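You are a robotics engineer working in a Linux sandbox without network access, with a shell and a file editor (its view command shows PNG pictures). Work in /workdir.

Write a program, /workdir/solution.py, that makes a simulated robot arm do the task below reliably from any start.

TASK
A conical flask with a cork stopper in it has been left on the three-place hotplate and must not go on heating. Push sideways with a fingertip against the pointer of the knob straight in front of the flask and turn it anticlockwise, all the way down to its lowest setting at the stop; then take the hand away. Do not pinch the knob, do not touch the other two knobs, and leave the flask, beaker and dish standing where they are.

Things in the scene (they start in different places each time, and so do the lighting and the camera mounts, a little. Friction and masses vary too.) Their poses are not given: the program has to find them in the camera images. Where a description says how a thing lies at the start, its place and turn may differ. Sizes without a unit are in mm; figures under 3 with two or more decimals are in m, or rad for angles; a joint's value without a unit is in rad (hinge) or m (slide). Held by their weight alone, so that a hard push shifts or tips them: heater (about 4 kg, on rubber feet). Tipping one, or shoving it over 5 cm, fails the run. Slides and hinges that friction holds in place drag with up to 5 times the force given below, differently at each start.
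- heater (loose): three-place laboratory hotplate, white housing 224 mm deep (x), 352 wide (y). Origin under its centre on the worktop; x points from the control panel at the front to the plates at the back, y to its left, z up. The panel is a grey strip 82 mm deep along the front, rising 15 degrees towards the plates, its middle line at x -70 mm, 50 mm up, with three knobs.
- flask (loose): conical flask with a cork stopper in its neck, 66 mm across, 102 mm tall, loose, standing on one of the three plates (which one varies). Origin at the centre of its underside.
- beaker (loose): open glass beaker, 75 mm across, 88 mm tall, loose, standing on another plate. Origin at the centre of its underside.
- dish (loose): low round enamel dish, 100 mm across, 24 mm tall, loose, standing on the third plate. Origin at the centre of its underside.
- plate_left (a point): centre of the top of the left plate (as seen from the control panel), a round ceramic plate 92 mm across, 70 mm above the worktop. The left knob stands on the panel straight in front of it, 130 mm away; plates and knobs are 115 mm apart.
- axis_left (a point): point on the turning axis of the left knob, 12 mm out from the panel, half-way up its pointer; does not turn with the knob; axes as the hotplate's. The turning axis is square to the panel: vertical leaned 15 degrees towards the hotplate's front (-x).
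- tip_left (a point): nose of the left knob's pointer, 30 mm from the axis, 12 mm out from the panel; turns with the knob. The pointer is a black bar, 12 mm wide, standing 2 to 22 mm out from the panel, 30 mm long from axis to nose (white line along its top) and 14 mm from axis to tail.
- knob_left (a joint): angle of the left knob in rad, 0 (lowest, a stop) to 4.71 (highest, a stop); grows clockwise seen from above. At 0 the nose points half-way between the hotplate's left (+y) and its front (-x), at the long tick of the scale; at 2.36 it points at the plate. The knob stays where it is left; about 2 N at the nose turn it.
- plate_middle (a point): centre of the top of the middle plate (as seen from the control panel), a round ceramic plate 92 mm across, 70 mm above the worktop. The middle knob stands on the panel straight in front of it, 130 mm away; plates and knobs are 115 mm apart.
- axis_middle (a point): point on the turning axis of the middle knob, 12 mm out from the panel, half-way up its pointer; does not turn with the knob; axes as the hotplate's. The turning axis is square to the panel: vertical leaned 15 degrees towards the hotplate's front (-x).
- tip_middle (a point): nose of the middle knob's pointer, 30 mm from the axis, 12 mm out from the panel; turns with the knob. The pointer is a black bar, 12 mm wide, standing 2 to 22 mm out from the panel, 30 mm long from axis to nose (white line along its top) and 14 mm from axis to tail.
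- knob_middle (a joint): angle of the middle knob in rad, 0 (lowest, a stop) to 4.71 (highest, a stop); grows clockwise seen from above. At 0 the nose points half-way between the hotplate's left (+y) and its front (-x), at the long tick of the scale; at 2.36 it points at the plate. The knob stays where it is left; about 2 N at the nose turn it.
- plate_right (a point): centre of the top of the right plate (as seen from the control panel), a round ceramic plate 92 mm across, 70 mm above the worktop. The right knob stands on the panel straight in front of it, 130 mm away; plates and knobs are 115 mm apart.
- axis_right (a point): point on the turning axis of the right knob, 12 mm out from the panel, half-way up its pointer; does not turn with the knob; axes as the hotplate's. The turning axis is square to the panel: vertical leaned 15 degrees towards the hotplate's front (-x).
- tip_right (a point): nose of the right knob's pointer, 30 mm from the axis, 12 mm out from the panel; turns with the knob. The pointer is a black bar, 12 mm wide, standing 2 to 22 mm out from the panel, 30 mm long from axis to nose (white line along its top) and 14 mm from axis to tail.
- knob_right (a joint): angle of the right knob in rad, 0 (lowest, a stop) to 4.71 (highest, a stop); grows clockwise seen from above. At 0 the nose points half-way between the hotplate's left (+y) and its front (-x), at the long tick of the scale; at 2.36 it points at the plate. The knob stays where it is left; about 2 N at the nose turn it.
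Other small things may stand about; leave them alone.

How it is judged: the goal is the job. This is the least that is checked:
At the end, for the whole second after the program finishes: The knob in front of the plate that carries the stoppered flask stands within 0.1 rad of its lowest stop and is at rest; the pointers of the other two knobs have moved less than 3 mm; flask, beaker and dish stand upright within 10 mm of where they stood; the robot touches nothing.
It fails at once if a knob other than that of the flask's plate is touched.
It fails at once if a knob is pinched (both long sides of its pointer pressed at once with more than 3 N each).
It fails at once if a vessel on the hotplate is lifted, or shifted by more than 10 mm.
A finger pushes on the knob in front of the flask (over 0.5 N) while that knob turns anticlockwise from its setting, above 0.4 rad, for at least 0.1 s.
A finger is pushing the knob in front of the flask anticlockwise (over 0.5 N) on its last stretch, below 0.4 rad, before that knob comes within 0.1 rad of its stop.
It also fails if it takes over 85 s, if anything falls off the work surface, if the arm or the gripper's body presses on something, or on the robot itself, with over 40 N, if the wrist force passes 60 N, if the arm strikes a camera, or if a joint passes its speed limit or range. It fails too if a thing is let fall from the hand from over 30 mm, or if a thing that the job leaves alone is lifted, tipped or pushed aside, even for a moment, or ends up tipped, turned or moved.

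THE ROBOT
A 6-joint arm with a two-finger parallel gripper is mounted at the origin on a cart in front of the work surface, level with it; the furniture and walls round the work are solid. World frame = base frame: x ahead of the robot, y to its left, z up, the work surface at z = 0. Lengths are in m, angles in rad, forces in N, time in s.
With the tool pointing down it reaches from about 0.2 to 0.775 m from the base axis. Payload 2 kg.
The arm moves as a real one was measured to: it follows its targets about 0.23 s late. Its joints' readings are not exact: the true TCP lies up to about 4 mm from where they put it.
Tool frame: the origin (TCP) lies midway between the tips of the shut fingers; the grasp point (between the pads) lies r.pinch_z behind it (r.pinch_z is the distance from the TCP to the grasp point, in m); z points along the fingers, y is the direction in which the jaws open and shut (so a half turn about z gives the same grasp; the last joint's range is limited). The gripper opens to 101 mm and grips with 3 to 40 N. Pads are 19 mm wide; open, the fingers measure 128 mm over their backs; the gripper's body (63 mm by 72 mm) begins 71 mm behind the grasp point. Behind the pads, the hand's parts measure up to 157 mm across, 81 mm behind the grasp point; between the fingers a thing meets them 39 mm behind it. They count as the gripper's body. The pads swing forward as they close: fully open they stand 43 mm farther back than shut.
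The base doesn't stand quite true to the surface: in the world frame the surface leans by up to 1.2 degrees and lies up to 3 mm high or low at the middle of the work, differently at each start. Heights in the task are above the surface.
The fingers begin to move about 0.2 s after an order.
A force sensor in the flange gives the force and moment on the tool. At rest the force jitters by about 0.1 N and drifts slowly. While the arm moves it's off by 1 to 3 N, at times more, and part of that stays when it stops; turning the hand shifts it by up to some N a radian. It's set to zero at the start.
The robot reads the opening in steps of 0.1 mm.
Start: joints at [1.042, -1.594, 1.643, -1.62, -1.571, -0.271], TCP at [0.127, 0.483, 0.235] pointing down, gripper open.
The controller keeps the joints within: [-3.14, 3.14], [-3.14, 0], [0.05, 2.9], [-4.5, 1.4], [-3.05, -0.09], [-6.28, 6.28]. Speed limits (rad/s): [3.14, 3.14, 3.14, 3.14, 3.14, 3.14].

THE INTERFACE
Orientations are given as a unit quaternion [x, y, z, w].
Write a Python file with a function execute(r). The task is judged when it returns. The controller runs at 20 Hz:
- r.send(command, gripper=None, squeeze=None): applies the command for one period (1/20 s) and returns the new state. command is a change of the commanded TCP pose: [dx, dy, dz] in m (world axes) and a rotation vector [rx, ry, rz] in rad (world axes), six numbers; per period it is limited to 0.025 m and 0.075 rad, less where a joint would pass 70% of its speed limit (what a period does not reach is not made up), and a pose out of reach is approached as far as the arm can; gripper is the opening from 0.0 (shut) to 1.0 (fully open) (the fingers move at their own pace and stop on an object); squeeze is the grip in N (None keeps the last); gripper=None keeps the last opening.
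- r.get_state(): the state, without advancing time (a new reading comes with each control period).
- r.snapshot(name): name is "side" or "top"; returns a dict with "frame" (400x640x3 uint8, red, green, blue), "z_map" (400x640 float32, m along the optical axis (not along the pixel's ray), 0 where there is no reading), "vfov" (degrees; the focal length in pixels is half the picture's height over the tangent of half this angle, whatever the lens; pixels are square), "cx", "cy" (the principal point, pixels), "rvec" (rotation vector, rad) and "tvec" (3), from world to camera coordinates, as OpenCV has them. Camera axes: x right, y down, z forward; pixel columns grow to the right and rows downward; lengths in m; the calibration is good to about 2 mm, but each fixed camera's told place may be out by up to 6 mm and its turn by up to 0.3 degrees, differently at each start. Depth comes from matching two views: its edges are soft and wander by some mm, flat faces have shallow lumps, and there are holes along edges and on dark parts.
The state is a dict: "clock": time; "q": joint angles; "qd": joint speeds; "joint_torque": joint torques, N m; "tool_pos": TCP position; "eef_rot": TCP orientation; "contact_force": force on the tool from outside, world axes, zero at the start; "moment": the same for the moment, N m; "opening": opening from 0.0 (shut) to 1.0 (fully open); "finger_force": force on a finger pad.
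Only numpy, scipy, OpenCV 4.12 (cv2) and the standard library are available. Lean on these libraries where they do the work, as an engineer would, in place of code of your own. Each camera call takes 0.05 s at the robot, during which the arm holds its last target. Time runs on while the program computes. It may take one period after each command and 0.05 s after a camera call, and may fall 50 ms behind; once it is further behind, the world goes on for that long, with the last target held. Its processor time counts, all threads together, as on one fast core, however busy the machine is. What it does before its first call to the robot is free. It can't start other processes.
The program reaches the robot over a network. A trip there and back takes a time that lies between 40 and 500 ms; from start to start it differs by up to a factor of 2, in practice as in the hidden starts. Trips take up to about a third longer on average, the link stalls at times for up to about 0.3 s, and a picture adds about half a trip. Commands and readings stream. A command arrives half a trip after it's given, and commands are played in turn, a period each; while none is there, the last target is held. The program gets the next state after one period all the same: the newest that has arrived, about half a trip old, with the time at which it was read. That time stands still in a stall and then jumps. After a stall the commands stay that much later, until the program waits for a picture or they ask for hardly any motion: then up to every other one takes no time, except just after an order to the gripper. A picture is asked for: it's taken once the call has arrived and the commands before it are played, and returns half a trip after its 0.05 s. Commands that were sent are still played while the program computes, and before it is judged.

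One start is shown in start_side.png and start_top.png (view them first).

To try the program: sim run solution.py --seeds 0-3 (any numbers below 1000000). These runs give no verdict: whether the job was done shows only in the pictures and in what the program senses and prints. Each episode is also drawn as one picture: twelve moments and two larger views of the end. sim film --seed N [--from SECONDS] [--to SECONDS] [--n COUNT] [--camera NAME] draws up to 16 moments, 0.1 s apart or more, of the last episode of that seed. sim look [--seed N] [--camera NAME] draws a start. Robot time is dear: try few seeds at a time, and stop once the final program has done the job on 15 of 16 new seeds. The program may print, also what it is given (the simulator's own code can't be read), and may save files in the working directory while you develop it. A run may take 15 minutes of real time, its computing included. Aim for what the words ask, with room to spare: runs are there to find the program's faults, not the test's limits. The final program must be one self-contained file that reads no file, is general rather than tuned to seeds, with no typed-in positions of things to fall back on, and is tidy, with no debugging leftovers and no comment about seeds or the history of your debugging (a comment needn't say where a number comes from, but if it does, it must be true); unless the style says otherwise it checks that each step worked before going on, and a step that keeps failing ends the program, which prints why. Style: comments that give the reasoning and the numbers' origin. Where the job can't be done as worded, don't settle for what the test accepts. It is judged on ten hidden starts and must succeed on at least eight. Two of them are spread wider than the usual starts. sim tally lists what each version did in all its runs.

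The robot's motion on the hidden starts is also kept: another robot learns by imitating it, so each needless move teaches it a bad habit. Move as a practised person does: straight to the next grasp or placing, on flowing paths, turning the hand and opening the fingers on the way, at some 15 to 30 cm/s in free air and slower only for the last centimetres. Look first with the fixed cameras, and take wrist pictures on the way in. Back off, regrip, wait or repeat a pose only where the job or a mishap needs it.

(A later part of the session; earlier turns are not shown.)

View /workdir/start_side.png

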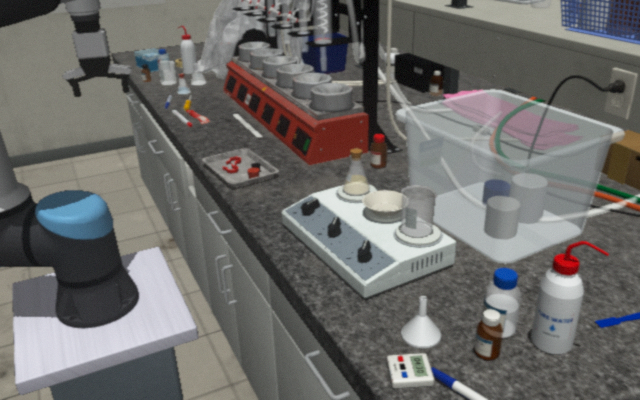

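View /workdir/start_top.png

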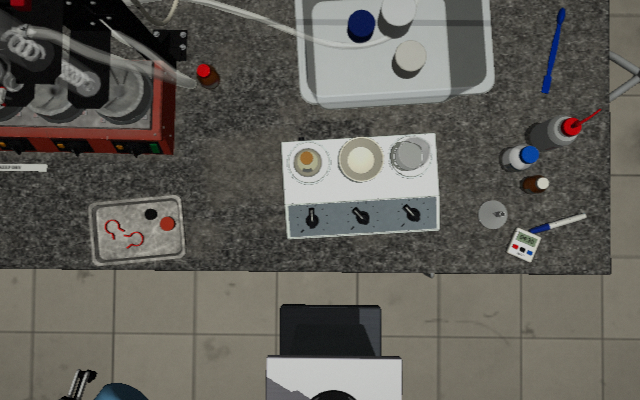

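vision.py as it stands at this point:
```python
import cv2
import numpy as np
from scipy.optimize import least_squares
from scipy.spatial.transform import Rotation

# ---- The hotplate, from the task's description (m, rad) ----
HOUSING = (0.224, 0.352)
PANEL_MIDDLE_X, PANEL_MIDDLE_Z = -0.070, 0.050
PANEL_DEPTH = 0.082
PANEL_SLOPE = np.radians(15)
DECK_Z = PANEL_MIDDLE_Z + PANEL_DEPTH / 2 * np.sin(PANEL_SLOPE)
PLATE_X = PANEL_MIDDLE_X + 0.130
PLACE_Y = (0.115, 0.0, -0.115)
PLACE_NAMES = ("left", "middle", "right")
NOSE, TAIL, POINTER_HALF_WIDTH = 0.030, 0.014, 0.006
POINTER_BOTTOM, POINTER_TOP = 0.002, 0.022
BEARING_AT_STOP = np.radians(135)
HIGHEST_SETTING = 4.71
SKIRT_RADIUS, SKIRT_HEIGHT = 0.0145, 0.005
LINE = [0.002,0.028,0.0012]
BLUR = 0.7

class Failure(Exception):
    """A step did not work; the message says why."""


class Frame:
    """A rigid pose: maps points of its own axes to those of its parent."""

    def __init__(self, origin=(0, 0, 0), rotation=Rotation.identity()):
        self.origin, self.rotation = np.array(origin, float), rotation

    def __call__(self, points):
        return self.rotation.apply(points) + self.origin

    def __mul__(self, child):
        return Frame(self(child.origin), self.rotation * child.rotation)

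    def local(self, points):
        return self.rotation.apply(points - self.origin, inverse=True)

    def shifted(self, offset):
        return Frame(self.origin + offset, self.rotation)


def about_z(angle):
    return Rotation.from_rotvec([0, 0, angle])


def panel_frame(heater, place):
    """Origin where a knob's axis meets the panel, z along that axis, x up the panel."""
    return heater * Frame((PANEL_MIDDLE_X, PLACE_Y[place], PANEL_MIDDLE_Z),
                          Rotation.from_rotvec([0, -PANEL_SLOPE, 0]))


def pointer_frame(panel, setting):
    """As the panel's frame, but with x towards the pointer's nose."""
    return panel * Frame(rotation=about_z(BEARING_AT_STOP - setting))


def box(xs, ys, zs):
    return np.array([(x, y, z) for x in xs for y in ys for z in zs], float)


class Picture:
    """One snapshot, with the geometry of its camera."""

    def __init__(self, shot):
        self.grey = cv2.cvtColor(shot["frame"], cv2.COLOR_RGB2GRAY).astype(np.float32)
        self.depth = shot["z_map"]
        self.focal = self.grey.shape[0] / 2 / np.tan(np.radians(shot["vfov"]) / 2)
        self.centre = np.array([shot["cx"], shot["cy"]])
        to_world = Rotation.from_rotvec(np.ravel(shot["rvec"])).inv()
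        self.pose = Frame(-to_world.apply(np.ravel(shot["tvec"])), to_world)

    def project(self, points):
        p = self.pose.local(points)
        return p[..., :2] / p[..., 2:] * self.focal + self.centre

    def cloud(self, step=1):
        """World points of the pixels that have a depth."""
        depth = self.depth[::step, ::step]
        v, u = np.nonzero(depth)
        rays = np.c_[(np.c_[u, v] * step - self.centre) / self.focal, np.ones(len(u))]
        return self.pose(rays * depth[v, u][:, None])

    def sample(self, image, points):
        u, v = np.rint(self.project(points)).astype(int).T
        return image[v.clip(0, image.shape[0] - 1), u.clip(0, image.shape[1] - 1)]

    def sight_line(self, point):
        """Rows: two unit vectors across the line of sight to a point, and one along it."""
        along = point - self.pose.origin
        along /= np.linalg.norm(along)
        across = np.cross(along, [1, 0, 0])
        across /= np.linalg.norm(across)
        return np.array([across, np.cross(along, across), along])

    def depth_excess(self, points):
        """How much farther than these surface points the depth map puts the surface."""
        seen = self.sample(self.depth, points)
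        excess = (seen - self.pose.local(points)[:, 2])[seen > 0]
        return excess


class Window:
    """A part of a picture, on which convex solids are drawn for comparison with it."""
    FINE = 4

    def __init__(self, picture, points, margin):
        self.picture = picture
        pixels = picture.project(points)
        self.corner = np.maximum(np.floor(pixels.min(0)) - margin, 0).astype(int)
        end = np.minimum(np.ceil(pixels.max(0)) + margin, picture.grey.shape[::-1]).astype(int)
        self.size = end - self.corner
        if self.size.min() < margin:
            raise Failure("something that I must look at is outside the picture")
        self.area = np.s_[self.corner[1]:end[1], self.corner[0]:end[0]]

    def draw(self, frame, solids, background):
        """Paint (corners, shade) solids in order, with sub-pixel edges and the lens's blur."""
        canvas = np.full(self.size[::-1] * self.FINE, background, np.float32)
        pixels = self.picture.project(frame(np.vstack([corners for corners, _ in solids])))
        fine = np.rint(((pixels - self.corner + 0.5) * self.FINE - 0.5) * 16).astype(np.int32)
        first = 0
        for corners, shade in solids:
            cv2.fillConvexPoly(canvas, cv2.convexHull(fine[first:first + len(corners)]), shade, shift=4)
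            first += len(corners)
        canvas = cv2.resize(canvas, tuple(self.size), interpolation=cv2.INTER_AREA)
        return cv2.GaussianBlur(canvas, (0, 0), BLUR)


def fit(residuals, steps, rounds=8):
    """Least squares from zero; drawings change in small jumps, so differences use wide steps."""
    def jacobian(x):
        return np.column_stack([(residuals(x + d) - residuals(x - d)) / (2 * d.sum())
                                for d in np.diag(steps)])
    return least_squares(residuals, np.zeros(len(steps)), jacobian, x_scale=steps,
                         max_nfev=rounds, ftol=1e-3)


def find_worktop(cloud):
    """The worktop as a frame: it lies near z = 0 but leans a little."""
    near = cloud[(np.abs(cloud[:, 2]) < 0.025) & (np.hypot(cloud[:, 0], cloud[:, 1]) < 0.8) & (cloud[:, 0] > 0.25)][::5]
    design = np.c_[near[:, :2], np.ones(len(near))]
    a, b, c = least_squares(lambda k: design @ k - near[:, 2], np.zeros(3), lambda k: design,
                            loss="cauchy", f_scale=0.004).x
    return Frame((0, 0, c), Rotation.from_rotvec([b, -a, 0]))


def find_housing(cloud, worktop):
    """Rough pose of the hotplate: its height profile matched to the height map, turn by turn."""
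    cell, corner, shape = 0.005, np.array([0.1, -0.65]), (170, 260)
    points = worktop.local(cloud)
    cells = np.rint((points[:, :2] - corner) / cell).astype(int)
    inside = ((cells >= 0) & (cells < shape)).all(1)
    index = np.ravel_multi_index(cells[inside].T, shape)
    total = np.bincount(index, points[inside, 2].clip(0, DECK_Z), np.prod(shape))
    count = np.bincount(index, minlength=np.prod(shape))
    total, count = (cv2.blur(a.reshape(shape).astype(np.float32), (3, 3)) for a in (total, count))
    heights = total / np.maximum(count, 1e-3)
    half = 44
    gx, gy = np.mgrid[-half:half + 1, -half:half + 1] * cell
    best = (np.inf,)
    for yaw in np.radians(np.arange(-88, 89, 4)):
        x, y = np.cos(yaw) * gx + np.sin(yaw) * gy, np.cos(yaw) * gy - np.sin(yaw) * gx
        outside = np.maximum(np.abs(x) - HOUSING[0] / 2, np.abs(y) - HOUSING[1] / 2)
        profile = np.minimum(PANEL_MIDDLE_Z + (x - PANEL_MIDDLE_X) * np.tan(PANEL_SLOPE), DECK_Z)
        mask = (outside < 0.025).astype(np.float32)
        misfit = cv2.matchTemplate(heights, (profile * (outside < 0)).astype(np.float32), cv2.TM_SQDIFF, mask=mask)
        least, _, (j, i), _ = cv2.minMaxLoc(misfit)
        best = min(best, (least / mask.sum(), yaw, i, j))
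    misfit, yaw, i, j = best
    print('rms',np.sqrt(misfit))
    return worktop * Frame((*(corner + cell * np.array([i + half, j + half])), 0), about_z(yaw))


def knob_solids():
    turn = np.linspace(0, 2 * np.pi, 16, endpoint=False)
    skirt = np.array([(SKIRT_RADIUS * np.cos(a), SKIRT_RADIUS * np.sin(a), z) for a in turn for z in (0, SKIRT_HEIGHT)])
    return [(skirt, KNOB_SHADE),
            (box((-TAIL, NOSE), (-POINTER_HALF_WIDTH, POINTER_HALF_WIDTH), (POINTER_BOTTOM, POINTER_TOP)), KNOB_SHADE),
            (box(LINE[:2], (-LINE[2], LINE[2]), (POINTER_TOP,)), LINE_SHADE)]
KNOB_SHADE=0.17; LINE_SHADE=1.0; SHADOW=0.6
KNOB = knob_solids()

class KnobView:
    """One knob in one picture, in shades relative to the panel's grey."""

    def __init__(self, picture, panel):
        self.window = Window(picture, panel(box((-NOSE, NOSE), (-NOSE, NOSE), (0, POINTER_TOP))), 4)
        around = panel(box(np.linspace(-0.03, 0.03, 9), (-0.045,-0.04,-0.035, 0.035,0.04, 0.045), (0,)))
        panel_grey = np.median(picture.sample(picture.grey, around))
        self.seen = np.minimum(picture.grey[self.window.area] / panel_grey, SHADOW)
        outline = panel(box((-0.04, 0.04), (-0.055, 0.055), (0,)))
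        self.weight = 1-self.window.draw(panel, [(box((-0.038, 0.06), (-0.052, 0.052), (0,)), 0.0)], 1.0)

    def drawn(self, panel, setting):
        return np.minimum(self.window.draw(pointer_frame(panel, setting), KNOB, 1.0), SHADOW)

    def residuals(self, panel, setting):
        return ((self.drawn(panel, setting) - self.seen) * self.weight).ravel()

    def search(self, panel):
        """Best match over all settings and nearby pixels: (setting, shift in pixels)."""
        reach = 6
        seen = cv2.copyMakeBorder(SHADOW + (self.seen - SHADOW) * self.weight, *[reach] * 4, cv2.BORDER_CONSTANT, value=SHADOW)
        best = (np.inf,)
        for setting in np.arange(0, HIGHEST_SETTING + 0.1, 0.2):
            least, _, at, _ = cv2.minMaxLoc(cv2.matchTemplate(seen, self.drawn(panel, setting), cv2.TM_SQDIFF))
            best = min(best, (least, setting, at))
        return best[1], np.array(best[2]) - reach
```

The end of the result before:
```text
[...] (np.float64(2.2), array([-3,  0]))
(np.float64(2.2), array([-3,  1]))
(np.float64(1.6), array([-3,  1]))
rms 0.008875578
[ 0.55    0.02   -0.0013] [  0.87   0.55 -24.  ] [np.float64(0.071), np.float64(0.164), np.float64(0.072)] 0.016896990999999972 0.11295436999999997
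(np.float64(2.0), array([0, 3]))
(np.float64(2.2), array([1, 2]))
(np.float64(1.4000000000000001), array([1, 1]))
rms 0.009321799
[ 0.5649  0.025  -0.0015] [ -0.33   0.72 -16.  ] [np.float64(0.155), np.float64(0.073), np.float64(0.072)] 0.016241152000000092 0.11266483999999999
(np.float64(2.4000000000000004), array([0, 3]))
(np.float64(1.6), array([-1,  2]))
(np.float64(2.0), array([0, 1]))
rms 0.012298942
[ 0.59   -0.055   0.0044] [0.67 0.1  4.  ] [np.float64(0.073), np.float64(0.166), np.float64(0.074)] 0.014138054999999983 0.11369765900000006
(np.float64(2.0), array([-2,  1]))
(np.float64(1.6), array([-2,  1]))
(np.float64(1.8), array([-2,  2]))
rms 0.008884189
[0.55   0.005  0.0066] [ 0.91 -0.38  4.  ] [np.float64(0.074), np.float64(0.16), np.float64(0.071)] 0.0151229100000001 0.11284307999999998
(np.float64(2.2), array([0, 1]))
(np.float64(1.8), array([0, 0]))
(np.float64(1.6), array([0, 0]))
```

```bash
cd /workdir; cat > t2.py <<'E'
from vision import *
import vision as V,pickle,glob,time
def moved(H,x): return H*Frame((x[0],x[1],0),about_z(x[2]))
def fit_top(top,H):
    for it in range(2):
        views=[KnobView(top,panel_frame(H,k)) for k in range(3)]
        if it==0: s=np.array([v.search(panel_frame(H,k))[0] for k,v in enumerate(views)])
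        res=lambda x:np.concatenate([v.residuals(panel_frame(moved(H,x),k),s[k]+x[3+k]) for k,v in enumerate(views)])
        o=fit(res,np.array([.0007,.0007,.006,.04,.04,.04])*(2-it))
        H=moved(H,o.x);s=s+o.x[3:]
    return H,s,views,o.cost
def surf(H):
    pts=[panel_frame(H,k)(box(np.linspace(-.025,.03,12),np.r_[np.linspace(.04,.05,4),-np.linspace(.04,.05,4)],(0,))) for k in range(3)]
    return np.vstack(pts), H(box(np.linspace(-.022,-.005,6),np.linspace(-.16,.16,80),(DECK_Z,)))
def fit_side(side,H,s):
    ax=side.sight_line(panel_frame(H,1).origin)
    for it in range(3):
        views=[KnobView(side,panel_frame(H,k)) for k in range(3)]
        res=lambda x:np.concatenate([v.residuals(panel_frame(H.shifted(x@ax[:2]),k),s[k]) for k,v in enumerate(views)])
        o=fit(res,np.array([.0007,.0007])*(3-it))
        H=H.shifted(o.x@ax[:2])
        H=H.shifted(np.median(side.depth_excess(surf(H)[0]))*ax[2])
    return H,views,o.cost
rows=[];allv=[]
for f in sorted(glob.glob('data/c_*.pkl')):
  d=pickle.load(open(f,'rb'))
  for j in '01':
    top=Picture(d['top'+j]);side=Picture(d['side'+j]);cl=top.cloud();wt=find_worktop(cl);H=find_housing(cl,wt)
    t=time.process_time()
    H,s,views,c=fit_top(top,H);t1=time.process_time()
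    H2,v2,c2=fit_side(side,H,s);t2=time.process_time()
    print(H.origin.round(4),H.rotation.as_euler('xyz',degrees=True).round(2),s.round(3),round(c,2),round(c2,2),((H2.origin-H.origin)*1000).round(1),[round(1000*np.median(p.depth_excess(q)),1).item() for p,h in((top,H),(side,H2)) for q in surf(h)],round(t1-t,2),round(t2-t1,2))
  ims=[]
  for vs,h in((views,H),(v2,H2)):
    for k,v in enumerate(vs):
        allv.append((v,panel_frame(h,k),s[k]))
        ims.append(np.vstack([cv2.resize(a,(250,170),interpolation=cv2.INTER_NEAREST) for a in (v.seen/.6*255*(.5+.5*v.weight),128+v.residuals(panel_frame(h,k),s[k]).reshape(v.seen.shape)*300)]))
  rows.append(np.hstack(ims))
cv2.imwrite('v1.png',np.vstack(rows[:4]).clip(0,255).astype(np.uint8))
def res(x):
    V.SKIRT_RADIUS=.0145+x[0];V.SKIRT_HEIGHT=.005+x[1];V.LINE=[.002+x[2],.028+x[3],.0012+x[4]];V.KNOB_SHADE=.17+x[5];V.LINE_SHADE=1+x[6];V.BLUR=.7+x[7]
    V.KNOB=V.knob_solids()
    return np.concatenate([v.residuals(p,s) for v,p,s in sel])
for sel in ([a for i,a in enumerate(allv) if i%6<3],[a for i,a in enumerate(allv) if i%6>=3]):
    o=fit(res,np.array([.0005,.001,.001,.001,.0003,.02,.1,.05]),20);print(o.x.round(4),o.cost,.5*np.sum(res(np.zeros(8))**2))
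E
OMP_NUM_THREADS=1 python3 t2.py | grep -v rms
```

View /workdir/v1.png

```text
[ 0.5274  0.1495 -0.0064] [ 0.12  1.11 -3.79] [1.561 1.657 2.291] 3.85 3.06 [  6.7 -11.9   4.1] [0.4, -1.0, 0.0, 3.0] 0.06 0.02
[ 0.5275  0.1495 -0.0063] [ 0.13  1.11 -3.77] [1.574 1.66  2.297] 3.89 3.0 [ 7.4 -9.8  2.8] [0.2, -1.2, 0.1, -0.9] 0.07 0.03
[ 0.5032 -0.1341 -0.0053] [ 0.14 -0.93 -0.87] [2.123 2.207 1.69 ] 2.84 5.94 [0.1 0.8 0.9] [0.4, -0.8, -0.0, 1.6] 0.07 0.02
[ 0.5031 -0.1341 -0.0052] [ 0.13 -0.93 -0.85] [2.139 2.208 1.692] 2.81 5.72 [0.5 1.6 0.4] [0.2, -1.9, 0.0, -1.4] 0.07 0.02
[ 0.5464  0.0199 -0.0013] [  0.88   0.53 -22.65] [1.981 2.194 1.37 ] 3.04 3.61 [-5.5 -6.3  8.3] [-0.2, -1.4, -0.0, 5.9] 0.07 0.02
[ 0.5464  0.0199 -0.0013] [  0.87   0.51 -22.67] [1.983 2.189 1.371] 3.03 3.6 [-4.9 -4.9  7.7] [-0.6, -1.6, -0.2, 5.0] 0.08 0.03
[ 0.5616  0.0279 -0.0014] [ -0.32   0.73 -14.78] [2.516 1.547 2.08 ] 3.24 3.73 [ 1.5 -6.2  4.6] [-0.4, -1.3, -0.0, -1.4] 0.06 0.02
[ 0.5616  0.0278 -0.0015] [ -0.36   0.77 -14.81] [2.515 1.54  2.076] 3.18 3.77 [ 0.8 -7.7  5.5] [0.5, -0.4, 0.0, 1.3] 0.06 0.02
[ 0.5862 -0.0511  0.0044] [0.67 0.11 3.28] [2.007 1.689 1.849] 3.37 4.03 [-4.8  3.1 -7.1] [-0.1, -0.7, 0.0, -1.4] 0.08 0.03
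[ 0.5862 -0.0511  0.0045] [0.68 0.08 3.3 ] [2.009 1.692 1.846] 3.44 4.09 [-4.8  2.9 -7. ] [0.2, -1.5, -0.0, -1.0] 0.08 0.03
[0.5492 0.0061 0.0066] [ 0.9  -0.4   4.83] [2.194 1.814 1.532] 5.11 4.86 [-6.7 -4.  -0.7] [-2.1, -1.1, -0.0, -1.0] 0.06 0.02
[0.5492 0.006  0.0067] [ 0.93 -0.43  4.82] [2.193 1.814 1.532] 5.2 4.89 [-7.3 -5.3  0.1] [-1.5, -0.1, -0.0, 1.9] 0.05 0.02
[ 0.0002  0.0035  0.001   0.0008  0.0002 -0.0336  0.1921 -0.0963] 13.646888 21.552929
[ 0.000e+00  2.600e-03  1.100e-03  1.500e-03  1.000e-04 -5.580e-02
  8.201e-01  6.410e-01] 12.864632 25.195644
```

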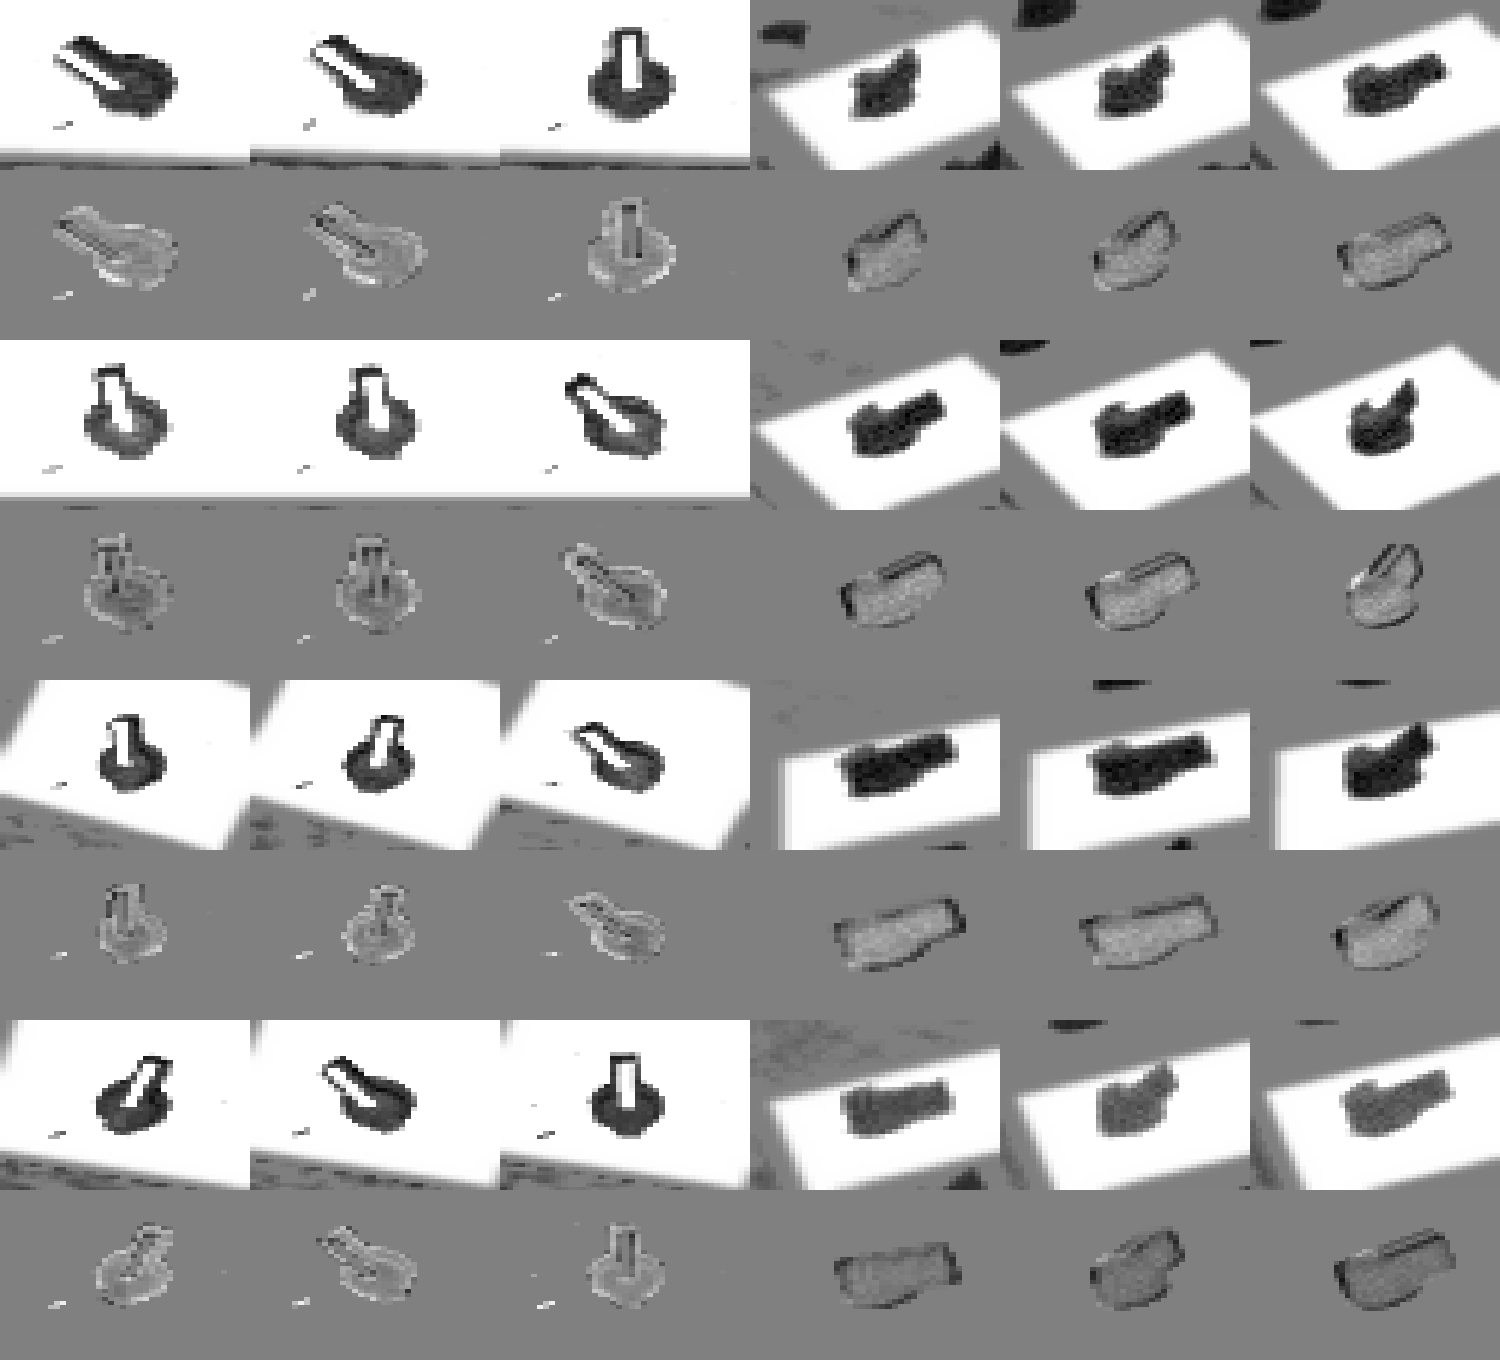

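```bash
cd /workdir; cat > solution.py <<'E'
"""Turn the hotplate's knob in front of the stoppered flask down to its stop, with a fingertip.

1. The top camera finds the hotplate, the flask's plate and the knobs' settings.
2. The shut hand flies to just above that knob. Cameras and arm may disagree by half a
   pointer's length, so one side picture there shows where the fingertips really are.
3. The fingertips sink beside the pointer and carry it round; the last few millimetres
   are slow and end when the wrist feels the stop.
4. The hand leaves, and the top camera checks the knob.

Lengths are in m, angles in rad, forces in N, times in s.
"""
import cv2
import numpy as np
from scipy.optimize import least_squares
from scipy.spatial.transform import Rotation

# ---- The hotplate, from the task's description ----
HOUSING = (0.224, 0.352)
PANEL_MIDDLE_X, PANEL_MIDDLE_Z = -0.070, 0.050
PANEL_DEPTH = 0.082
PANEL_SLOPE = np.radians(15)
DECK_Z = PANEL_MIDDLE_Z + PANEL_DEPTH / 2 * np.sin(PANEL_SLOPE)  # flat top behind the panel
PLATE_X, PLATE_Z = PANEL_MIDDLE_X + 0.130, 0.070
PLACE_Y = (0.115, 0.0, -0.115)
PLACE_NAMES = ("left", "middle", "right")
FLASK_HEIGHT = 0.102
NOSE, TAIL, POINTER_HALF_WIDTH = 0.030, 0.014, 0.006
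POINTER_BOTTOM, POINTER_TOP = 0.002, 0.022
BEARING_AT_STOP = np.radians(135)  # of the nose, anticlockwise from the hotplate's x
HIGHEST_SETTING = 4.71

# ---- Measured in pictures ----
SKIRT_RADIUS, SKIRT_HEIGHT = 0.015, 0.008  # the disc under each pointer
TIP_HALF_X, TIP_HALF_Y = 0.0095, 0.0125  # the shut fingertips make a block of 19 by 25 mm
BODY_HALF_X, BODY_HALF_Y, BODY_START = 0.0185, 0.035, 0.133  # the hand's grey housing
KNOB_SHADE, SHADOW_SHADE = 0.14, 0.6  # as shares of the panel's grey
LENS = {"top": (0.6, 1.2), "side": (1.3, 1.8)}  # blur in pixels; shade of the white line

# ---- The push ----
PERIOD = 0.05
PUSH_HEIGHT = 0.011
HOVER_HEIGHT = 0.050
FACE_TILT = np.radians(12)
START_GAP = 0.28
SLIDE = 0.002
OVERLAP_AT_STOP = 0.009
TRAVEL_SPEED = 0.30
TURN_RATE = 1.2
SLOW_ZONE = 0.20
CREEP_RATE = 0.12
OVERRUN = 0.30
STOP_FORCE = 4.0
FORCE_LIMIT = 25.0
DONE_SETTING = 0.07
ATTEMPTS = 3


class Failure(Exception):
    """A step did not work; the message says why."""


# ---------------------------------------------------------------- geometry

class Frame:
    """A rigid pose; calling it maps points from its own axes to its parent's."""

    def __init__(self, origin=(0, 0, 0), rotation=Rotation.identity()):
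        self.origin, self.rotation = np.array(origin, float), rotation

    def __call__(self, points):
        return self.rotation.apply(points) + self.origin

    def __mul__(self, child):
        return Frame(self(child.origin), self.rotation * child.rotation)

    def local(self, points):
        return self.rotation.apply(points - self.origin, inverse=True)

    def shifted(self, offset):
        return Frame(self.origin + offset, self.rotation)


def about_z(angle):
    return Rotation.from_rotvec([0, 0, angle])


def grid(xs, ys, zs):
    return np.array([(x, y, z) for x in xs for y in ys for z in zs], float)


def panel_frame(heater, place):
    """Origin where a knob's axis meets the panel, z along that axis, x up the panel."""
    return heater * Frame((PANEL_MIDDLE_X, PLACE_Y[place], PANEL_MIDDLE_Z),
                          Rotation.from_rotvec([0, -PANEL_SLOPE, 0]))


def pointer_frame(panel, setting):
    """As the panel's frame, but with x towards the pointer's nose."""
    return panel * Frame(rotation=about_z(BEARING_AT_STOP - setting))


def knob_solids(line_shade):
    """A knob as (corners, shade) of convex solids in the pointer's frame, bottom first."""
    skirt = np.array([(SKIRT_RADIUS * np.cos(a), SKIRT_RADIUS * np.sin(a), z)
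                      for a in np.arange(16) * np.pi / 8 for z in (0, SKIRT_HEIGHT)])
    bar = grid((-TAIL, NOSE), (-POINTER_HALF_WIDTH, POINTER_HALF_WIDTH), (POINTER_BOTTOM, POINTER_TOP))
    line = grid((0.003, 0.029), (-0.0014, 0.0014), (POINTER_TOP,))
    return [(skirt, KNOB_SHADE), (bar, KNOB_SHADE), (line, line_shade)]


def hand_solids(camera):
    """The shut hand, measured in close-up pictures, as convex solids in the tool frame.

    They come in the order of painting for a camera at this point of the tool frame.
    A shade is (background, black, grey).
    """
    black, grey = (0, 1, 0), (0, 0, 1)

    def prism(xs, outline):  # in mm; the outline's points are (y, distance behind the TCP)
        return np.array([(x, y, -back) for x in xs for y, back in outline]) / 1000

    def mirrored(outline):
        return outline + [(-y, back) for y, back in outline]

    near_x, near_y = np.sign(camera[:2])
    solids = [(grid((-TIP_HALF_X, TIP_HALF_X), (-TIP_HALF_Y, TIP_HALF_Y), (0, -0.030)), black)]
    for side in (-near_y, near_y):
        link = [(side * y, back) for y, back in
                [(9, 94), (26, 94), (27.6, 50), (25, 44), (20, 42), (14, 44), (12, 50)]]
        shank = [(side * y, back) for y, back in [(0, 28), (12.5, 23), (24, 46), (10, 50)]]
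        strut = [(side * y, back) for y, back in [(6, 45), (20, 45), (18, 94), (4, 94)]]
        solids += [(prism((-5.5 * near_x, -11 * near_x), link), grey),
                   (prism((-5.5, 5.5), shank), black), (prism((-5.5, 5.5), strut), black),
                   (prism((5.5 * near_x, 11 * near_x), link), grey)]
    solids.append((prism((-14, 14), mirrored([(25.5, 94), (33, 119), (33, 133)])), black))
    return solids


# ---------------------------------------------------------------- pictures

class Picture:
    """One snapshot, with the geometry of its camera."""

    def __init__(self, robot, name):
        shot = robot.snapshot(name)
        self.blur, self.line_shade = LENS[name]
        self.grey = cv2.cvtColor(shot["frame"], cv2.COLOR_RGB2GRAY).astype(np.float32)
        self.depth = shot["z_map"]
        self.focal = self.grey.shape[0] / 2 / np.tan(np.radians(shot["vfov"]) / 2)
        self.centre = np.array([shot["cx"], shot["cy"]])
        to_world = Rotation.from_rotvec(np.ravel(shot["rvec"])).inv()
        self.pose = Frame(-to_world.apply(np.ravel(shot["tvec"])), to_world)

    def project(self, points):
        p = self.pose.local(points)
        return p[..., :2] / p[..., 2:] * self.focal + self.centre

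    def cloud(self):
        """World points of the pixels that have a depth."""
        v, u = np.nonzero(self.depth)
        rays = np.c_[(np.c_[u, v] - self.centre) / self.focal, np.ones(len(u))]
        return self.pose(rays * self.depth[v, u][:, None])

    def sample(self, image, points):
        u, v = np.rint(self.project(points)).astype(int).T
        return image[v.clip(0, image.shape[0] - 1), u.clip(0, image.shape[1] - 1)]

    def sight_line(self, point):
        """Unit vector from the camera to a point."""
        return (point - self.pose.origin) / np.linalg.norm(point - self.pose.origin)

    def across(self, point, pixels):
        """The displacement of a point that moves its image by so many pixels."""
        return self.pose.rotation.apply([*pixels, 0]) * self.pose.local(point)[2] / self.focal

    def along(self, point, surface):
        """The displacement along a point's sight line that puts a surface on the depth map."""
        seen = self.sample(self.depth, surface)
        excess = (seen - self.pose.local(surface)[:, 2])[seen > 0]
        excess = excess[np.abs(excess) < 0.025]  # more than calibration explains: something else
        if len(excess) < len(surface) / 4:
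            raise Failure("the depth map does not show a surface where I expect one")
        return (point - self.pose.origin) / self.pose.local(point)[2] * np.median(excess)


class Window:
    """A part of a picture, on which convex solids are drawn for comparison with it."""
    FINE = 4  # drawn this much finer, for edges good to a fraction of a pixel

    def __init__(self, picture, points, margin):
        self.picture = picture
        pixels = picture.project(points)
        self.corner = np.floor(pixels.min(0)).astype(int) - margin
        end = np.ceil(pixels.max(0)).astype(int) + margin
        if self.corner.min() < 0 or (end > picture.grey.shape[::-1]).any():
            raise Failure("something that I must look at lies outside the picture")
        self.size = end - self.corner
        self.area = np.s_[self.corner[1]:end[1], self.corner[0]:end[0]]

    def draw(self, frame, solids, background):
        canvas = np.full((*self.size[::-1] * self.FINE, *np.shape(background)), background, np.float32)
        pixels = self.picture.project(frame(np.vstack([corners for corners, _ in solids])))
        fine = np.rint(((pixels - self.corner + 0.5) * self.FINE - 0.5) * 16).astype(np.int32)
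        first = 0
        for corners, shade in solids:
            cv2.fillConvexPoly(canvas, cv2.convexHull(fine[first:first + len(corners)]), shade, shift=4)
            first += len(corners)
        canvas = cv2.resize(canvas, tuple(self.size), interpolation=cv2.INTER_AREA)
        return cv2.GaussianBlur(canvas, (0, 0), self.picture.blur)


def fit(residuals, steps, **options):
    """Least squares from zero. Drawings change in small jumps, so differences use wide steps."""
    def jacobian(x):
        return np.column_stack([(residuals(x + d) - residuals(x - d)) / (2 * d.sum())
                                for d in np.diag(steps)])
    return least_squares(residuals, np.zeros(len(steps)), jacobian, x_scale=steps,
                         max_nfev=8, ftol=1e-3, **options).x


class KnobView:
    """One knob in one picture. Shades above a shadow's are cut off, so only black counts."""
    REACH = 10  # pixels searched: 2 cm, more than the cameras can disagree

    def __init__(self, picture, panel):
        self.window = Window(picture, panel(grid((-NOSE, NOSE), (-NOSE, NOSE), (0, POINTER_TOP))), 5)
        self.solids = knob_solids(picture.line_shade)
        beside = panel(grid(np.linspace(-0.025, 0.025, 9), (-0.045, -0.04, -0.035, 0.035, 0.04, 0.045), (0,)))
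        shades = picture.grey[self.window.area] / np.median(picture.sample(picture.grey, beside))
        # The dark worktop beyond the panel's edges must not pass for a knob.
        on_panel = [(grid((-0.038, 0.06), (-0.052, 0.052), (0,)), 1.0)]
        self.weight = self.window.draw(panel, on_panel, 0.0)
        self.seen = np.maximum(SHADOW_SHADE - shades, 0) * self.weight

    def drawn(self, panel, setting):
        shades = self.window.draw(pointer_frame(panel, setting), self.solids, 1.0)
        return np.maximum(SHADOW_SHADE - shades, 0) * self.weight

    def residuals(self, panel, setting):
        return (self.drawn(panel, setting) - self.seen).ravel()

    def likeness(self, panel, setting):
        return np.corrcoef(self.drawn(panel, setting).ravel(), self.seen.ravel())[0, 1]

    def search(self, panel, settings):
        """The best match among these settings and nearby pixels: (setting, shift in pixels)."""
        padded = np.pad(self.seen, self.REACH)
        matches = []
        for setting in settings:
            scores = cv2.matchTemplate(padded, self.drawn(panel, setting), cv2.TM_CCORR_NORMED)
            _, score, _, at = cv2.minMaxLoc(scores)
            matches.append((score, setting, at))
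        _, setting, at = max(matches)
        return setting, np.array(at) - self.REACH


def find_worktop(cloud):
    """The worktop as a frame: it lies near z = 0, but leans a little."""
    near = cloud[(np.abs(cloud[:, 2]) < 0.025) & (cloud[:, 0] > 0.25)
                 & (np.hypot(cloud[:, 0], cloud[:, 1]) < 0.8)][::5]
    design = np.c_[near[:, :2], np.ones(len(near))]
    a, b, c = least_squares(lambda k: design @ k - near[:, 2], np.zeros(3), lambda k: design,
                            loss="cauchy", f_scale=0.004).x
    return Frame((0, 0, c), Rotation.from_rotvec([b, -a, 0]))


def find_housing(cloud):
    """Rough pose of the hotplate: its height profile, matched to a height map of the reach."""
    worktop = find_worktop(cloud)
    points = worktop.local(cloud)
    cell, corner, shape = 0.005, np.array([0.1, -0.65]), (170, 260)
    cells = np.rint((points[:, :2] - corner) / cell).astype(int)
    inside = ((cells >= 0) & (cells < shape)).all(1)
    index = np.ravel_multi_index(cells[inside].T, shape)
    # Heights are cut off at the deck, so that the vessels drop out of the match.
    total, count = (cv2.blur(np.bincount(index, w, np.prod(shape)).reshape(shape).astype(np.float32), (3, 3))
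                    for w in (points[inside, 2].clip(0, DECK_Z), None))
    heights = total / np.maximum(count, 1e-3)
    half = 44  # cells: holds the housing at any turn
    gx, gy = np.mgrid[-half:half + 1, -half:half + 1] * cell
    matches = []
    for yaw in np.radians(np.arange(-88, 89, 4)):  # any turn with the panel towards the robot
        x, y = np.cos(yaw) * gx + np.sin(yaw) * gy, np.cos(yaw) * gy - np.sin(yaw) * gx
        outside = np.maximum(np.abs(x) - HOUSING[0] / 2, np.abs(y) - HOUSING[1] / 2)
        profile = np.minimum(PANEL_MIDDLE_Z + (x - PANEL_MIDDLE_X) * np.tan(PANEL_SLOPE), DECK_Z)
        mask = (outside < 0.025).astype(np.float32)  # with a rim of bare worktop
        misfit = cv2.matchTemplate(heights, (profile * (outside < 0)).astype(np.float32),
                                   cv2.TM_SQDIFF, mask=mask)
        least, _, (j, i), _ = cv2.minMaxLoc(misfit)
        matches.append((least / mask.sum(), yaw, i, j))
    _, yaw, i, j = min(matches)
    return worktop * Frame((*(corner + cell * np.array([i + half, j + half])), 0), about_z(yaw))


def fit_knobs(top, heater):
    """Refine the hotplate's pose on its three knobs, and read their settings."""
    def moved(x):
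        return heater * Frame((x[0], x[1], 0), about_z(x[2]))

    def residuals(x):
        return np.concatenate([view.residuals(panel_frame(moved(x), k), settings[k] + x[3 + k])
                               for k, view in enumerate(views)])

    views = [KnobView(top, panel_frame(heater, k)) for k in range(3)]
    settings = np.array([view.search(panel_frame(heater, k), np.arange(0, HIGHEST_SETTING + 0.1, 0.2))[0]
                         for k, view in enumerate(views)])
    for coarseness in (2, 1):  # steps of a third of a pixel in the end
        x = fit(residuals, coarseness * np.array([0.0007, 0.0007, 0.006, 0.04, 0.04, 0.04]))
        heater, settings = moved(x), settings + x[3:]
        views = [KnobView(top, panel_frame(heater, k)) for k in range(3)]
    likeness = min(view.likeness(panel_frame(heater, k), settings[k]) for k, view in enumerate(views))
    print("top likeness", likeness)
    if not likeness > 0.75:
        raise Failure(f"the top picture does not show three knobs (likeness {likeness:.2f})")
    return heater, settings


def find_flask(cloud, heater):
    """The flask's place: only its stopper stands high over a plate's centre; the others are open."""
    points = heater.local(cloud)
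    heights = []
    for y in PLACE_Y:
        central = points[np.hypot(points[:, 0] - PLATE_X, points[:, 1] - y) < 0.018, 2]
        heights.append(np.percentile(central, 70) - PLATE_Z if len(central) else 0.0)
    tall = np.flatnonzero(np.array(heights) > FLASK_HEIGHT / 2)
    if len(tall) != 1:
        raise Failure(f"cannot tell the flask: heights over the plates are {np.round(heights, 3)}")
    return tall[0]


def heater_offset(side, heater, settings):
    """How far from the top camera's hotplate the side camera sees it."""
    def residuals(pixels):
        trial = heater.shifted(offset + side.across(middle, pixels))
        return np.concatenate([view.residuals(panel_frame(trial, k), settings[k])
                               for k, view in enumerate(views)])

    middle = panel_frame(heater, 1).origin
    shifts = [KnobView(side, panel_frame(heater, k)).search(panel_frame(heater, k), [settings[k]])[1]
              for k in range(3)]
    offset = side.across(middle, np.median(shifts, axis=0))
    # Flat and well lit: the panel between the knobs and the deck before the plates.
    between = np.linspace(0.04, 0.075, 12)
    flats = np.vstack([panel_frame(heater, 1)(grid(np.linspace(-0.025, 0.035, 20), np.r_[between, -between], (0,))),
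                       heater(grid(np.linspace(-0.025, 0, 8), np.linspace(-0.16, 0.16, 60), (DECK_Z,)))])
    for _ in range(2):
        views = [KnobView(side, panel_frame(heater.shifted(offset), k)) for k in range(3)]
        offset = offset + side.across(middle, fit(residuals, np.full(2, 0.4)))
        offset = offset + side.along(middle, flats + offset)
    likeness = np.median([view.likeness(panel_frame(heater.shifted(offset), k), settings[k])
                          for k, view in enumerate(views)])
    print("side likeness", likeness)
    if not likeness > 0.75:
        raise Failure(f"the side picture does not show the knobs (likeness {likeness:.2f})")
    return offset


def hand_offset(side, empty, tool):
    """How far from the arm's own reading the side camera sees the fingertips.

    The hand is drawn over `empty`, the same camera's picture from before the hand came.
    """
    camera = tool.local(side.pose.origin)
    solids = hand_solids(camera)
    reach = KnobView.REACH
    corners = tool(np.vstack([corners for corners, _ in solids]))
    window = Window(side, corners, reach + 3)
    seen, behind = side.grey[window.area], empty.grey[window.area]

    def cover(pixels):
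        return window.draw(tool.shifted(side.across(tool.origin, pixels)), solids, (1, 0, 0))

    # Roughly: where is the hand's black darkest, and a rim round it lightest?
    black = cover((0, 0))[reach:-reach, reach:-reach, 1]
    scores = cv2.matchTemplate(np.log(seen + 10), black - cv2.GaussianBlur(black, (0, 0), 5), cv2.TM_CCORR)
    pixels = np.array(cv2.minMaxLoc(scores)[2], float) - reach

    # Finely, with the shades that the hand has in this light. Its shadows are outliers.
    for _ in range(2):
        parts = cover(pixels)
        shades = [np.median(seen[parts[..., k] > 0.7 * parts[..., k].max()]) for k in (1, 2)]
        # The housing above the black parts is not drawn, so the comparison ends below it.
        judged = cv2.dilate(window.draw(tool.shifted(side.across(tool.origin, pixels)), solids[:-1], (1, 0, 0))[..., 1:].sum(2), np.ones((9, 9))) > 0.5

        def predicted(x):
            parts = cover(pixels + x)
            return (parts[..., 0] * behind + parts[..., 1:] @ shades)[judged]

        pixels = pixels + fit(lambda x: predicted(x) - seen[judged], np.full(2, 0.4), loss="cauchy", f_scale=15)
    likeness = np.corrcoef(predicted(np.zeros(2)), seen[judged])[0, 1]
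    print("hand likeness", likeness)
    if not likeness > 0.7:
        raise Failure(f"the side picture does not show the hand (likeness {likeness:.2f})")
    offset = side.across(tool.origin, pixels)

    # Depth is poor on the black fingers, so it is read on the grey housing's visible faces.
    backs = -BODY_START - np.linspace(0.008, 0.05, 15)
    facing = camera / np.linalg.norm(camera)
    faces = []
    if abs(facing[0]) > 0.4:
        faces.append(grid((np.sign(facing[0]) * BODY_HALF_X,), np.linspace(-0.024, 0.024, 20), backs))
    if abs(facing[1]) > 0.4:
        faces.append(grid(np.linspace(-0.009, 0.009, 8), (np.sign(facing[1]) * BODY_HALF_Y,), backs))
    for _ in range(2):
        offset = offset + side.along(tool.origin, tool(np.vstack(faces)) + offset)
    return offset


# ---------------------------------------------------------------- motion

def ease(u):
    """Minimum-jerk rise from 0 to 1, flat outside."""
    u = np.clip(u, 0, 1)
    return u ** 3 * (10 - 15 * u + 6 * u ** 2)


def progress(length, speed, ramp, end_speed=0.0):
    """Distance covered after each period: smoothly from rest up to `speed`, down to `end_speed`."""
    duration = max(length / speed + ramp, 2 * ramp)
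    t = np.arange(0.5, np.ceil(duration / PERIOD)) * PERIOD
    rise, fall = (np.sin(np.pi / 2 * np.minimum(a / ramp, 1)) ** 2 for a in (t, t[::-1]))
    floor = np.cumsum(end_speed * rise) * PERIOD
    hump = np.cumsum(rise * fall)
    return floor + hump / hump[-1] * (length - floor[-1])


class Arm:
    """Streams poses to the robot, with the hand shut, and keeps the last state."""

    def __init__(self, robot):
        self.robot = robot
        self.read_pose()

    def read_pose(self):
        """At rest: take the arm's reading as its target, in case a command was cut short."""
        self.state = self.robot.get_state()
        self.target = Frame(self.state["tool_pos"], Rotation.from_quat(self.state["eef_rot"]))
        return self.target

    @property
    def force(self):
        return np.array(self.state["contact_force"])

    def step(self, pose):
        turn = (pose.rotation * self.target.rotation.inv()).as_rotvec()
        self.state = self.robot.send(np.r_[pose.origin - self.target.origin, turn], gripper=0.0, squeeze=40.0)
        self.target = pose

    def settle(self):
        """Let the arm, 0.23 s behind its targets, arrive."""
        for _ in range(5):
            self.step(self.target)

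    def fly(self, via, goal):
        """Along the Bezier curve with these two inner points, turning on the way."""
        start = self.target
        u = np.linspace(0, 1, 100)[:, None]
        curve = ((1 - u) ** 3 * start.origin + 3 * (1 - u) ** 2 * u * via[0]
                 + 3 * (1 - u) * u ** 2 * via[1] + u ** 3 * goal.origin)
        run = np.r_[0, np.cumsum(np.linalg.norm(np.diff(curve, axis=0), axis=1))]
        turn = (goal.rotation * start.rotation.inv()).as_rotvec()
        speed = min(TRAVEL_SPEED, 0.8 * run[-1] / max(np.linalg.norm(turn), 1e-3))
        for s in progress(run[-1], speed, 0.6):
            self.step(Frame([np.interp(s, run, c) for c in curve.T],
                            Rotation.from_rotvec(turn * s / run[-1]) * start.rotation))


class Push:
    """The hand's poses for carrying one pointer round."""

    def __init__(self, panel, setting, hand):
        self.panel, self.start = panel, setting + START_GAP
        options = [Rotation.from_euler("xz", [np.pi, turn]) for turn in (np.pi / 2, -np.pi / 2)]
        face = self.face(self.start).rotation
        self.grip = min(options, key=lambda option: (face * option * hand.inv()).magnitude())

    def face(self, setting):
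        """On the nose's clockwise corner: x outwards along the pushing face, y the way it pushes."""
        return pointer_frame(self.panel, setting) * Frame((NOSE, -POINTER_HALF_WIDTH, 0), about_z(FACE_TILT))

    def pose(self, setting, height=PUSH_HEIGHT):
        overlap = OVERLAP_AT_STOP + SLIDE * min(setting, 2.0)
        return self.face(setting) * Frame((TIP_HALF_Y - overlap, -TIP_HALF_X, height), self.grip)

    def setting_at(self, position):
        """The setting that belongs to a TCP position."""
        x, y, _ = self.panel.local(np.array(position))
        x0, y0, _ = self.panel.local(self.pose(0).origin)
        return (np.arctan2(y0, x0) - np.arctan2(y, x) + 1) % (2 * np.pi) - 1


def approach(arm, push):
    hover = push.pose(push.start, HOVER_HEIGHT)
    start = arm.target.origin
    above = push.pose(push.start, HOVER_HEIGHT + 0.10).origin
    middle = (start + above) / 2
    middle[:2] *= (np.hypot(*start[:2]) + np.hypot(*above[:2])) / 2 / np.hypot(*middle[:2])
    middle[2] = start[2]
    arm.fly((middle, above), hover)
    arm.settle()


def turn_down(arm, push):
    """Sink beside the pointer and carry it round until the stop is felt."""
    free = arm.force
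    error = arm.target.origin - push.pose(push.start, HOVER_HEIGHT).origin
    sweep = push.start - progress(push.start - SLOW_ZONE, TURN_RATE, 0.6, CREEP_RATE)
    creep = np.arange(SLOW_ZONE, -OVERRUN, -CREEP_RATE * PERIOD)[1:]
    settings = np.r_[np.full(12, push.start), sweep, creep]
    drags = []
    for k, setting in enumerate(settings, 1):
        t = k * PERIOD
        height = HOVER_HEIGHT + (PUSH_HEIGHT - HOVER_HEIGHT) * ease(t / 1.0)
        arm.step(push.pose(setting, height).shifted(error * (1 - ease(t / 0.55))))
        reached = push.setting_at(arm.state["tool_pos"])
        force = arm.force - free
        resistance = -force @ pointer_frame(push.panel, reached).rotation.apply([0, 1, 0])
        if np.linalg.norm(force) > FORCE_LIMIT:
            return setting, reached, False
        if reached > SLOW_ZONE + 0.02 or not drags:
            drags.append(resistance)
        elif resistance > np.median(drags[-8:]) + STOP_FORCE:
            return setting, reached, True
    return setting, reached, False


def withdraw(arm, push, setting, reached):
    """Off the pointer, then up and towards the robot, out of the top camera's view of the knobs."""
    clear = max(setting, reached) + 0.12
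    for k in range(1, 7):
        arm.step(push.pose(setting + (clear - setting) * ease(k / 6)))
    here = arm.target
    up = push.panel.rotation.apply([0, 0, 1])
    goal = here.shifted(push.panel.rotation.apply([-0.05, 0, 0.13]))
    arm.fly((here.origin + 0.05 * up, here.origin + 0.09 * up), goal)
    arm.settle()


def execute(r):
    arm = Arm(r)
    top, empty = Picture(r, "top"), Picture(r, "side")
    cloud = top.cloud()
    heater, settings = fit_knobs(top, find_housing(cloud))
    place = find_flask(cloud, heater)
    seen_from_side = heater_offset(empty, heater, settings)
    print(PLACE_NAMES[place], settings.round(3), heater.origin.round(4), heater.rotation.as_euler("xyz", degrees=True).round(1))
    panel = panel_frame(heater, place)
    approach(arm, Push(panel.shifted(seen_from_side / 2), settings[place], arm.target.rotation))
    side = Picture(r, "side")
    tool = arm.read_pose()
    hand = hand_offset(side, empty, tool)
    print("side", (seen_from_side * 1000).round(1), "hand", (hand * 1000).round(1))
    push = Push(panel.shifted(seen_from_side - hand), settings[place], tool.rotation)
    setting, reached, felt = turn_down(arm, push)
    print("stop", setting, reached, felt)
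    r.note = push
    withdraw(arm, push, setting, reached)
    after, now = fit_knobs(Picture(r, "top"), heater)
    print(now.round(3), ((after.origin - heater.origin) * 1000).round(1))
E
cat > wrap.py <<'E'

import pickle as _p, traceback as _tb
_exec=execute
class _Rec:
    def __init__(s,r): s.r=r; s.log=[]; s.shots=[]; s.pinch_z=r.pinch_z; s.cmd=np.array(r.get_state()['tool_pos']); s.note=None
    def get_state(s): return s.r.get_state()
    def send(s,c,**k):
        st=s.r.send(c,**k); s.cmd=s.cmd+c[:3]; s.log.append((s.cmd,st)); return st
    def snapshot(s,n):
        t=s.r.snapshot(n); s.shots.append((n,t,s.r.get_state(),len(s.log))); return t
_td=turn_down
_pan=[]
def turn_down(arm,push,*a):
    _pan.append((push.panel.origin,push.panel.rotation.as_quat(),push.start,len(arm.robot.log)))
    return _td(arm,push,*a)
def execute(r):
    R=_Rec(r)
    try: _exec(R)
    except Exception: print(_tb.format_exc())
    k=int(abs(R.shots[0][1]['tvec'][0])*1e7); print('key',k)
    _p.dump((R.log,R.shots,_pan),open('/workdir/data/r_%d.pkl'%k,'wb'))
E
sed -i '/r.note = push/d' solution.py
cat > t3.py <<'E'
from solution import *
import pickle,glob,time
class F:
    def __init__(s,t): s.t=t
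    def snapshot(s,n): return s.t
if __name__=='__main__':
  for f in sorted(glob.glob('data/c_*.pkl')):
    d=pickle.load(open(f,'rb'))
    for j in '01':
        t=time.process_time()
        top=Picture(F(d['top'+j]),'top');side=Picture(F(d['side'+j]),'side');cl=top.cloud();H,s=fit_knobs(top,find_housing(cl))
        print(H.origin.round(4),s.round(3),find_flask(cl,H),(heater_offset(side,H,s)*1000).round(1),time.process_time()-t)
E
OMP_NUM_THREADS=1 python3 t3.py
```

```text
top likeness 0.9733567990611777
side likeness 0.9821883164365024
[ 0.5274  0.1495 -0.0064] [1.565 1.652 2.294] 0 [  7.2 -10.6   3.7] 0.24551831000000007
top likeness 0.9701816693992313
side likeness 0.982356039149831
[ 0.5275  0.1495 -0.0063] [1.57  1.656 2.304] 0 [ 7.8 -9.2  2.6] 0.23385389199999995
top likeness 0.9588924764248407
side likeness 0.9737929558498865
[ 0.5032 -0.1339 -0.0053] [2.136 2.211 1.696] 2 [0.6 2.3 0.4] 0.2456561949999999
top likeness 0.9602465111946629
side likeness 0.9750158252970762
[ 0.5031 -0.134  -0.0052] [2.134 2.208 1.695] 2 [0.7 2.4 0.3] 0.2483047410000001
top likeness 0.9629482644909109
side likeness 0.9843172778575126
[ 0.5463  0.0196 -0.0013] [1.952 2.186 1.368] 1 [-3.2 -0.8  5.7] 0.23769269699999995
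top likeness 0.9614250587165017
side likeness 0.9840973817122833
[ 0.5464  0.0197 -0.0013] [1.958 2.181 1.363] 1 [-3.1 -0.7  5.6] 0.22798034499999997
top likeness 0.9697281518460906
side likeness 0.9839937467962251
[ 0.5617  0.0278 -0.0014] [2.513 1.539 2.081] 0 [ 1.7 -5.7  4.7] 0.222571654
top likeness 0.9715367117849317
side likeness 0.984206500352725
[ 0.5616  0.0278 -0.0015] [2.514 1.54  2.081] 0 [ 1.6 -6.   5. ] 0.2401528239999997
top likeness 0.9692253317547874
side likeness 0.9820480619548451
[ 0.5862 -0.0512  0.0044] [1.997 1.686 1.845] 1 [-5.   2.9 -6.3] 0.24506195799999997
top likeness 0.9712966468536952
side likeness 0.9835136433195919
[ 0.5863 -0.0511  0.0045] [1.998 1.686 1.842] 1 [-5.1  2.7 -6.3] 0.2362601289999997
top likeness 0.9549904413999287
side likeness 0.9740662086370644
[0.5492 0.0058 0.0066] [2.175 1.802 1.53 ] 1 [-6.1 -2.8 -0.6] 0.22981807600000037
top likeness 0.9545178970475491
side likeness 0.9740737784395203
[0.5493 0.0059 0.0067] [2.18  1.803 1.531] 1 [-6.6 -3.7 -0.1] 0.22664334600000036
```

```bash
cd /workdir; cat solution.py wrap.py > dev.py; sim run dev.py --seeds 0-1
cat > an.py <<'E'
import sys,pickle,numpy as np,solution as S
from solution import *
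def load(k):
    log,shots,pan=pickle.load(open(f'data/r_{k}.pkl','rb'))
    o,q,st,i0=pan[0]
    P=Push(Frame(o,Rotation.from_quat(q)),st-S.START_GAP,Rotation.from_quat(log[i0][1]['eef_rot']))
    return log,shots,P,i0
if __name__=='__main__':
  for k in sys.argv[1:]:
    log,shots,P,i0=load(k); f0=log[i0][1]['contact_force']
    for c,s in log[i0::2]:
        r=P.setting_at(s['tool_pos']); F=pointer_frame(P.panel,r).rotation.inv().apply(s['contact_force']-f0)
        print('%.2f cmd %.3f act %.3f h %.1f F rad %.1f tan %.1f ax %.1f'%(s['clock'],P.setting_at(c),r,P.panel.local(s['tool_pos'])[2]*1000,*F), round(s['finger_force'],1),round(s['opening'],3))
E
```

```text
seed 0: ran (13.87 s, 0.37 s of it while the program computed)
  peaks (forces smoothed over 0.04 s; joint_speed as a share of its limit): {'wrist_N': 21.05, 'joint_speed': 0.37}
  printed:
    top likeness 0.9692253317547874
    side likeness 0.9820480619548451
    middle [1.997 1.686 1.845] [ 0.5862 -0.0512  0.0044] [0.7 0.1 3.2]
    hand likeness 0.9796404227876852
    side [-5.   2.9 -6.3] hand [-2.7  8.1 -2.9]
    stop 0.03799999999999987 0.16611497086011706 True
    top likeness 0.9703948621241392
    [2.005 0.005 1.843] [-0.6 -0.   0. ]
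    key 400520
seed 1: ran (12.1 s, 0.36 s of it while the program computed)
  peaks (forces smoothed over 0.04 s; joint_speed as a share of its limit): {'wrist_N': 18.06, 'joint_speed': 0.34}
  printed:
    top likeness 0.9733567990611777
    side likeness 0.9821883164365024
    left [1.565 1.652 2.294] [ 0.5274  0.1495 -0.0064] [ 0.1  1.1 -3.8]
    hand likeness 0.9672803351181392
    side [  7.2 -10.6   3.7] hand [ 2.3  1.  -3.1]
    stop 0.04999999999999988 0.18329107869574712 True
    top likeness 0.9714179006080315
    [0.006 1.644 2.31 ] [-0.5 -0.3  0. ]
    key 333662
seed 0 drawn, picture: /workdir/pics/film_9_0.png
seed 1 drawn, picture: /workdir/pics/film_9_1.png
2 run
```

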